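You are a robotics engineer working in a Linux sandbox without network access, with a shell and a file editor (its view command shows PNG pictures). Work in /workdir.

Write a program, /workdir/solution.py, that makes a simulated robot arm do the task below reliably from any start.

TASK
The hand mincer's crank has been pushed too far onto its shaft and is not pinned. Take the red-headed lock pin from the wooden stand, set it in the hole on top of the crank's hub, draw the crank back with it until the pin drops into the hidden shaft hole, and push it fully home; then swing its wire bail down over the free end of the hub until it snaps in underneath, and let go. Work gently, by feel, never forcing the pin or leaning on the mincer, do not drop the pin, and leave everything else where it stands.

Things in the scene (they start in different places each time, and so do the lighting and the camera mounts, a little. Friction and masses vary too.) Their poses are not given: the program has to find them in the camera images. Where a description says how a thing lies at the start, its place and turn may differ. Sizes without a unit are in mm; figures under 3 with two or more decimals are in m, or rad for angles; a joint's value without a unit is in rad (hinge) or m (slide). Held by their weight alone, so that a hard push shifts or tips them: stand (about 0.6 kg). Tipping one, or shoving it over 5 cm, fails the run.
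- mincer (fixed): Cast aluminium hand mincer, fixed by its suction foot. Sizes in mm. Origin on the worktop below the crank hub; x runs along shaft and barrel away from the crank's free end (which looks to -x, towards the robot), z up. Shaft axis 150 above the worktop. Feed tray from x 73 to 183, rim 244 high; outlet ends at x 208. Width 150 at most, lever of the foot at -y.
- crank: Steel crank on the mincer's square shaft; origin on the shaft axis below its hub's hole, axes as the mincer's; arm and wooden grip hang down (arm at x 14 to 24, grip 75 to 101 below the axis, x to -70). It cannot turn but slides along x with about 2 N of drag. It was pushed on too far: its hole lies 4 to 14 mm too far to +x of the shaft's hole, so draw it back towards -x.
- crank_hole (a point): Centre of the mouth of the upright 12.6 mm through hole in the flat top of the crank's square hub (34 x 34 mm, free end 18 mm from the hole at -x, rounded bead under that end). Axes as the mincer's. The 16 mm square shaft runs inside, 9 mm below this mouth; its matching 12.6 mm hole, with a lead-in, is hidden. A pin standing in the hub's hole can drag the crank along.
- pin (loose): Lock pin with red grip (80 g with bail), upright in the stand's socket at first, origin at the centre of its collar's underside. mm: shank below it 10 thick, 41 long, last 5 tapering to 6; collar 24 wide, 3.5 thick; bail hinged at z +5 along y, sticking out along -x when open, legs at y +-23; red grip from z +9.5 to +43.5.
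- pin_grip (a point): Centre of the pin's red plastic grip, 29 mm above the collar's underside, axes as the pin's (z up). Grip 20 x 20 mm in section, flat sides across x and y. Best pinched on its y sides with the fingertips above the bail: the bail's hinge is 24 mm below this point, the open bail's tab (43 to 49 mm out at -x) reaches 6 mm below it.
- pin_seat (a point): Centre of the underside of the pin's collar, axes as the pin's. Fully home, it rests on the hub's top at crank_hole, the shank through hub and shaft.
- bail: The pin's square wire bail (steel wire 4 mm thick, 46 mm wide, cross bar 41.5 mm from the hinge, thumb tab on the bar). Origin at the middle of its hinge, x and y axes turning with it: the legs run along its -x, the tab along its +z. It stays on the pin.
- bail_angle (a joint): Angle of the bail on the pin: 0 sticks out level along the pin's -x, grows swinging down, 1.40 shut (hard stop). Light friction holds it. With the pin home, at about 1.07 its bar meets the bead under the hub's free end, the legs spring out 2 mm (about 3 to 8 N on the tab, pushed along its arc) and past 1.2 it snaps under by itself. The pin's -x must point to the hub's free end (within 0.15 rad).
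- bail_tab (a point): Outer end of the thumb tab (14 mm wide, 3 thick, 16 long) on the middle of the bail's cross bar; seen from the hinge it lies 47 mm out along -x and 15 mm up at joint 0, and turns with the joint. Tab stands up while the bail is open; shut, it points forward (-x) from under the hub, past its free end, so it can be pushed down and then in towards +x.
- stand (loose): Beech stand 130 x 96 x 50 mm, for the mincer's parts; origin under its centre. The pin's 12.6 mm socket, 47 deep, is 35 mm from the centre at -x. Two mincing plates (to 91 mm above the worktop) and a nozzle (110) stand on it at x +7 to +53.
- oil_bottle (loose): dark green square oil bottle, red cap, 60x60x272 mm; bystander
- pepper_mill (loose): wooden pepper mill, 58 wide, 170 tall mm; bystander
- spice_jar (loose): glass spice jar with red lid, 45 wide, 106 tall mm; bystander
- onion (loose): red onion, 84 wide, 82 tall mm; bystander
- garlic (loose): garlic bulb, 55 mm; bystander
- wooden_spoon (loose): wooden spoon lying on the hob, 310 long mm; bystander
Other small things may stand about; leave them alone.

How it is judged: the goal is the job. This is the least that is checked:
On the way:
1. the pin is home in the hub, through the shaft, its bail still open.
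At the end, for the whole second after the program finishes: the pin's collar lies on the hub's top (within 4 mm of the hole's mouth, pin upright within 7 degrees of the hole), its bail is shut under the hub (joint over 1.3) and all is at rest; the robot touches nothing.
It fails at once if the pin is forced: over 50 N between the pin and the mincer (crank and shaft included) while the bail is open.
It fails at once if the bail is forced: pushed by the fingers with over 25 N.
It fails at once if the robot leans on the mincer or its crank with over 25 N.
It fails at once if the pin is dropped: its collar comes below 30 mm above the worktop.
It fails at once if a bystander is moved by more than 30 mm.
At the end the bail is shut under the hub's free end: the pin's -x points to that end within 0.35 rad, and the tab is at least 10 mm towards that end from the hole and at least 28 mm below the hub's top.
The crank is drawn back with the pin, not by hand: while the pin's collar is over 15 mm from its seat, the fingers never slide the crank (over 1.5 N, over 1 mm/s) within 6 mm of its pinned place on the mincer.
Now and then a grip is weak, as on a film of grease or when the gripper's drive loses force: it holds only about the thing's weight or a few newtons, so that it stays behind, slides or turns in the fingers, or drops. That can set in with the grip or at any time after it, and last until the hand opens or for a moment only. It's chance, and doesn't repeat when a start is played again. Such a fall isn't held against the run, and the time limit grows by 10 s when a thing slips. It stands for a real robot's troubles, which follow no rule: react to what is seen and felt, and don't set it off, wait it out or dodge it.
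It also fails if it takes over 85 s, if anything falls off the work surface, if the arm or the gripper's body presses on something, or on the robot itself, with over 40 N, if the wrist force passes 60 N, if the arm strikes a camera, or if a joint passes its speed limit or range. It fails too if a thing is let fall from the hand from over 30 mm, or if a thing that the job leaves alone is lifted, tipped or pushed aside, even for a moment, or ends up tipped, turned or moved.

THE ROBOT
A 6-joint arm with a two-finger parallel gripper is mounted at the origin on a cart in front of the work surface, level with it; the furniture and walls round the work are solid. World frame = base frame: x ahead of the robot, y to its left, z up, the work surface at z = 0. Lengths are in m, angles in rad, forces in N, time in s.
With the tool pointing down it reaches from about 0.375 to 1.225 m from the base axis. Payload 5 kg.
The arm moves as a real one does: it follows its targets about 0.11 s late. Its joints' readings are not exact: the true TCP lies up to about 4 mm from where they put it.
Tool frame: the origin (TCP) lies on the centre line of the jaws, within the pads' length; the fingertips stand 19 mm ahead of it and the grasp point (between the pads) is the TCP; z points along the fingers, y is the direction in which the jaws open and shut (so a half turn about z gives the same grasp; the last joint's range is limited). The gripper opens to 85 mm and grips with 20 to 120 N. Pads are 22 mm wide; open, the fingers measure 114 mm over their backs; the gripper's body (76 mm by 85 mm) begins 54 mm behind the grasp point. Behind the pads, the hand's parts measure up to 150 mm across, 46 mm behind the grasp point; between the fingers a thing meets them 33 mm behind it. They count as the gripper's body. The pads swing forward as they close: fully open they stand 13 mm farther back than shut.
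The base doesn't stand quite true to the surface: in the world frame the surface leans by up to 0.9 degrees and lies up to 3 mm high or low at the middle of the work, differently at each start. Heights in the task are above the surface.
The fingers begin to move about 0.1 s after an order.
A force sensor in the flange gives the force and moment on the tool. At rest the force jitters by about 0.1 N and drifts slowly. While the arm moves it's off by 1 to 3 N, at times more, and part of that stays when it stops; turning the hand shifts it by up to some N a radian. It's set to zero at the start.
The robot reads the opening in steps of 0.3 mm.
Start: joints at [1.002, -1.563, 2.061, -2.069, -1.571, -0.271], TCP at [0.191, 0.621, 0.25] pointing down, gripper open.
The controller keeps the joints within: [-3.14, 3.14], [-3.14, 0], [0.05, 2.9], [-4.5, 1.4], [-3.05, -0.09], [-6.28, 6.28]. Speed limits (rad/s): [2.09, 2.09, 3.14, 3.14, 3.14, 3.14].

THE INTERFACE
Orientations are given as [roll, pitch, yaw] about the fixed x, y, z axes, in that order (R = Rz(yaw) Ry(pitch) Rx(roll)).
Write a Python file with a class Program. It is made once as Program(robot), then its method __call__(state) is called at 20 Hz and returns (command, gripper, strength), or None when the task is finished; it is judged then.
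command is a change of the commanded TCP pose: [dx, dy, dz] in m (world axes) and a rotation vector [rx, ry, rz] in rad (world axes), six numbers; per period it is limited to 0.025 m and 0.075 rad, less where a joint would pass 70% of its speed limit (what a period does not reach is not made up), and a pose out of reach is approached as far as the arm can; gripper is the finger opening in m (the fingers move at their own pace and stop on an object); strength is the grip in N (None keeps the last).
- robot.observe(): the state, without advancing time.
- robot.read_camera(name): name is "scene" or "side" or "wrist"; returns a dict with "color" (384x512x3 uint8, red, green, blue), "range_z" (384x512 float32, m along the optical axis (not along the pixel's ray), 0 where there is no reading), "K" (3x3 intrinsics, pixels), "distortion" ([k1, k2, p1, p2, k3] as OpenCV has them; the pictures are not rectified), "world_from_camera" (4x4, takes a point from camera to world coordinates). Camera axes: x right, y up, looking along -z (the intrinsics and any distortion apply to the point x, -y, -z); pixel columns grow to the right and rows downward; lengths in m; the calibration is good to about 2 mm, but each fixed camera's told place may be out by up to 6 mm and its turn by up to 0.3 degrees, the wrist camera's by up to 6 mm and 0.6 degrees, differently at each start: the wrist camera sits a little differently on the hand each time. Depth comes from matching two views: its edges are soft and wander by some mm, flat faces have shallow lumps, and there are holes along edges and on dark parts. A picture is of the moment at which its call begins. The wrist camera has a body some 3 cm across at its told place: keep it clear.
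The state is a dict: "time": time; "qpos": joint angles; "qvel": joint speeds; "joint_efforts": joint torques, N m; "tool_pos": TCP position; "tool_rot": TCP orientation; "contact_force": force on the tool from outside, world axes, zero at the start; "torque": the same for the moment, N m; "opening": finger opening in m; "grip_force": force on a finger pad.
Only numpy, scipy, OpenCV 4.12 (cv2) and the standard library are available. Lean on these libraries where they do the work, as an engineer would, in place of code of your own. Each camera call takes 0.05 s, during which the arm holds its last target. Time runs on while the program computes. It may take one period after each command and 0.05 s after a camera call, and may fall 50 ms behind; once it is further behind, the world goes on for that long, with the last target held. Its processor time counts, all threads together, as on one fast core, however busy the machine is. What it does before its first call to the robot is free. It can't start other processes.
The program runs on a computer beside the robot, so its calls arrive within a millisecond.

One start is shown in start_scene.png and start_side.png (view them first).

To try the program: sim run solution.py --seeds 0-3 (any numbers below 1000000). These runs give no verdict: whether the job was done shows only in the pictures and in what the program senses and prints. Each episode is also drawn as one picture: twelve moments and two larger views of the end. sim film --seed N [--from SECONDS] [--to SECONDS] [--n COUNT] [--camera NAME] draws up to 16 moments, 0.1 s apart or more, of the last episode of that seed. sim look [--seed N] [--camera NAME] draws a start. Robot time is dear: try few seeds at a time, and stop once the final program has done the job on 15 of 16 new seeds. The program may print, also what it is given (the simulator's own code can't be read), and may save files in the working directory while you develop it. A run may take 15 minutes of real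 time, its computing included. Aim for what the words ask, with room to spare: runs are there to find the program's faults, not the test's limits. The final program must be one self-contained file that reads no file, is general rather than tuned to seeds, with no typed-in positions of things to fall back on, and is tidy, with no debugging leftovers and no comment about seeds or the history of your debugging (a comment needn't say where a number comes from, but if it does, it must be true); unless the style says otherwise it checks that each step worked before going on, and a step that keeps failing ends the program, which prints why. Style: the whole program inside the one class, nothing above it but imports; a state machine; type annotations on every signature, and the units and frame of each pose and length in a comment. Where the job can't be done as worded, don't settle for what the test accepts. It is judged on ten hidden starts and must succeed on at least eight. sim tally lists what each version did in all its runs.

View /workdir/start_scene.png

View /workdir/start_side.png

```bash
cd /workdir; ls -la; sim --help; sim run --help; sim look --help; sim film --help; nproc; python3 -c "import cv2,scipy,numpy,sys;print(sys.version,cv2.__version__,scipy.__version__,numpy.__version__)"; pip list 2>/dev/null
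```

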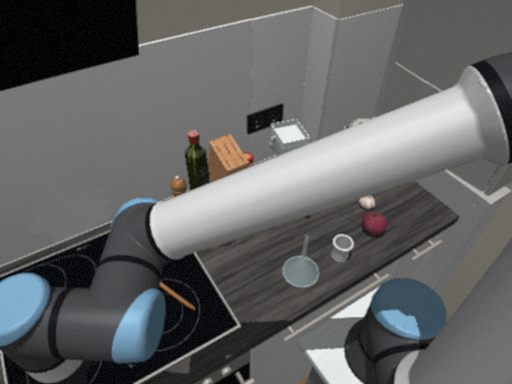

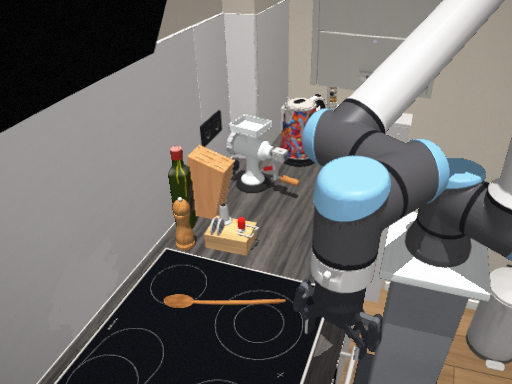

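```text
total 612
drwxr-xr-x  3 agent agent   4096 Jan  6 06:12 .
drwxr-xr-x 23 root  root    4096 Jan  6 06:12 ..
drwxr-xr-x  2 agent agent   4096 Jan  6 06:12 pics
-rw-r--r--  1 agent agent 326981 Jan  1  1970 start_scene.png
-rw-r--r--  1 agent agent 284749 Jan  1  1970 start_side.png
usage: sim [-h] {run,look,film,tally} ...

positional arguments:
  {run,look,film,tally}

options:
  -h, --help            show this help message and exit
usage: sim run [-h] [--seeds SEEDS] [--film] program

positional arguments:
  program

options:
  -h, --help     show this help message and exit
  --seeds SEEDS
  --film
usage: sim look [-h] [--seed SEED] [--camera CAMERA]

options:
  -h, --help       show this help message and exit
  --seed SEED
  --camera CAMERA
usage: sim film [-h] [--seed SEED] [--from START] [--to STOP] [--n N]
                [--camera CAMERA]

options:
  -h, --help       show this help message and exit
  --seed SEED
  --from START
  --to STOP
  --n N
  --camera CAMERA
4
3.13.15 (main, Aug  5 2026, 12:25:43) [GCC 15.3.0] 4.12.0 1.16.1 2.3.5
```

```bash
cd /workdir; for s in 1 2 3 4 5 6; do sim look --seed $s --camera side; done; sim look --seed 1 --camera wrist; sim look --seed 1; ls pics; sim tally
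```

```text
picture: /workdir/pics/look_1.png
picture: /workdir/pics/look_2.png
picture: /workdir/pics/look_3.png
picture: /workdir/pics/look_4.png
picture: /workdir/pics/look_5.png
picture: /workdir/pics/look_6.png
picture: /workdir/pics/look_7.png
picture: /workdir/pics/look_8.png
look_1.png
look_2.png
look_3.png
look_4.png
look_5.png
look_6.png
look_7.png
look_8.png
no runs yet
```

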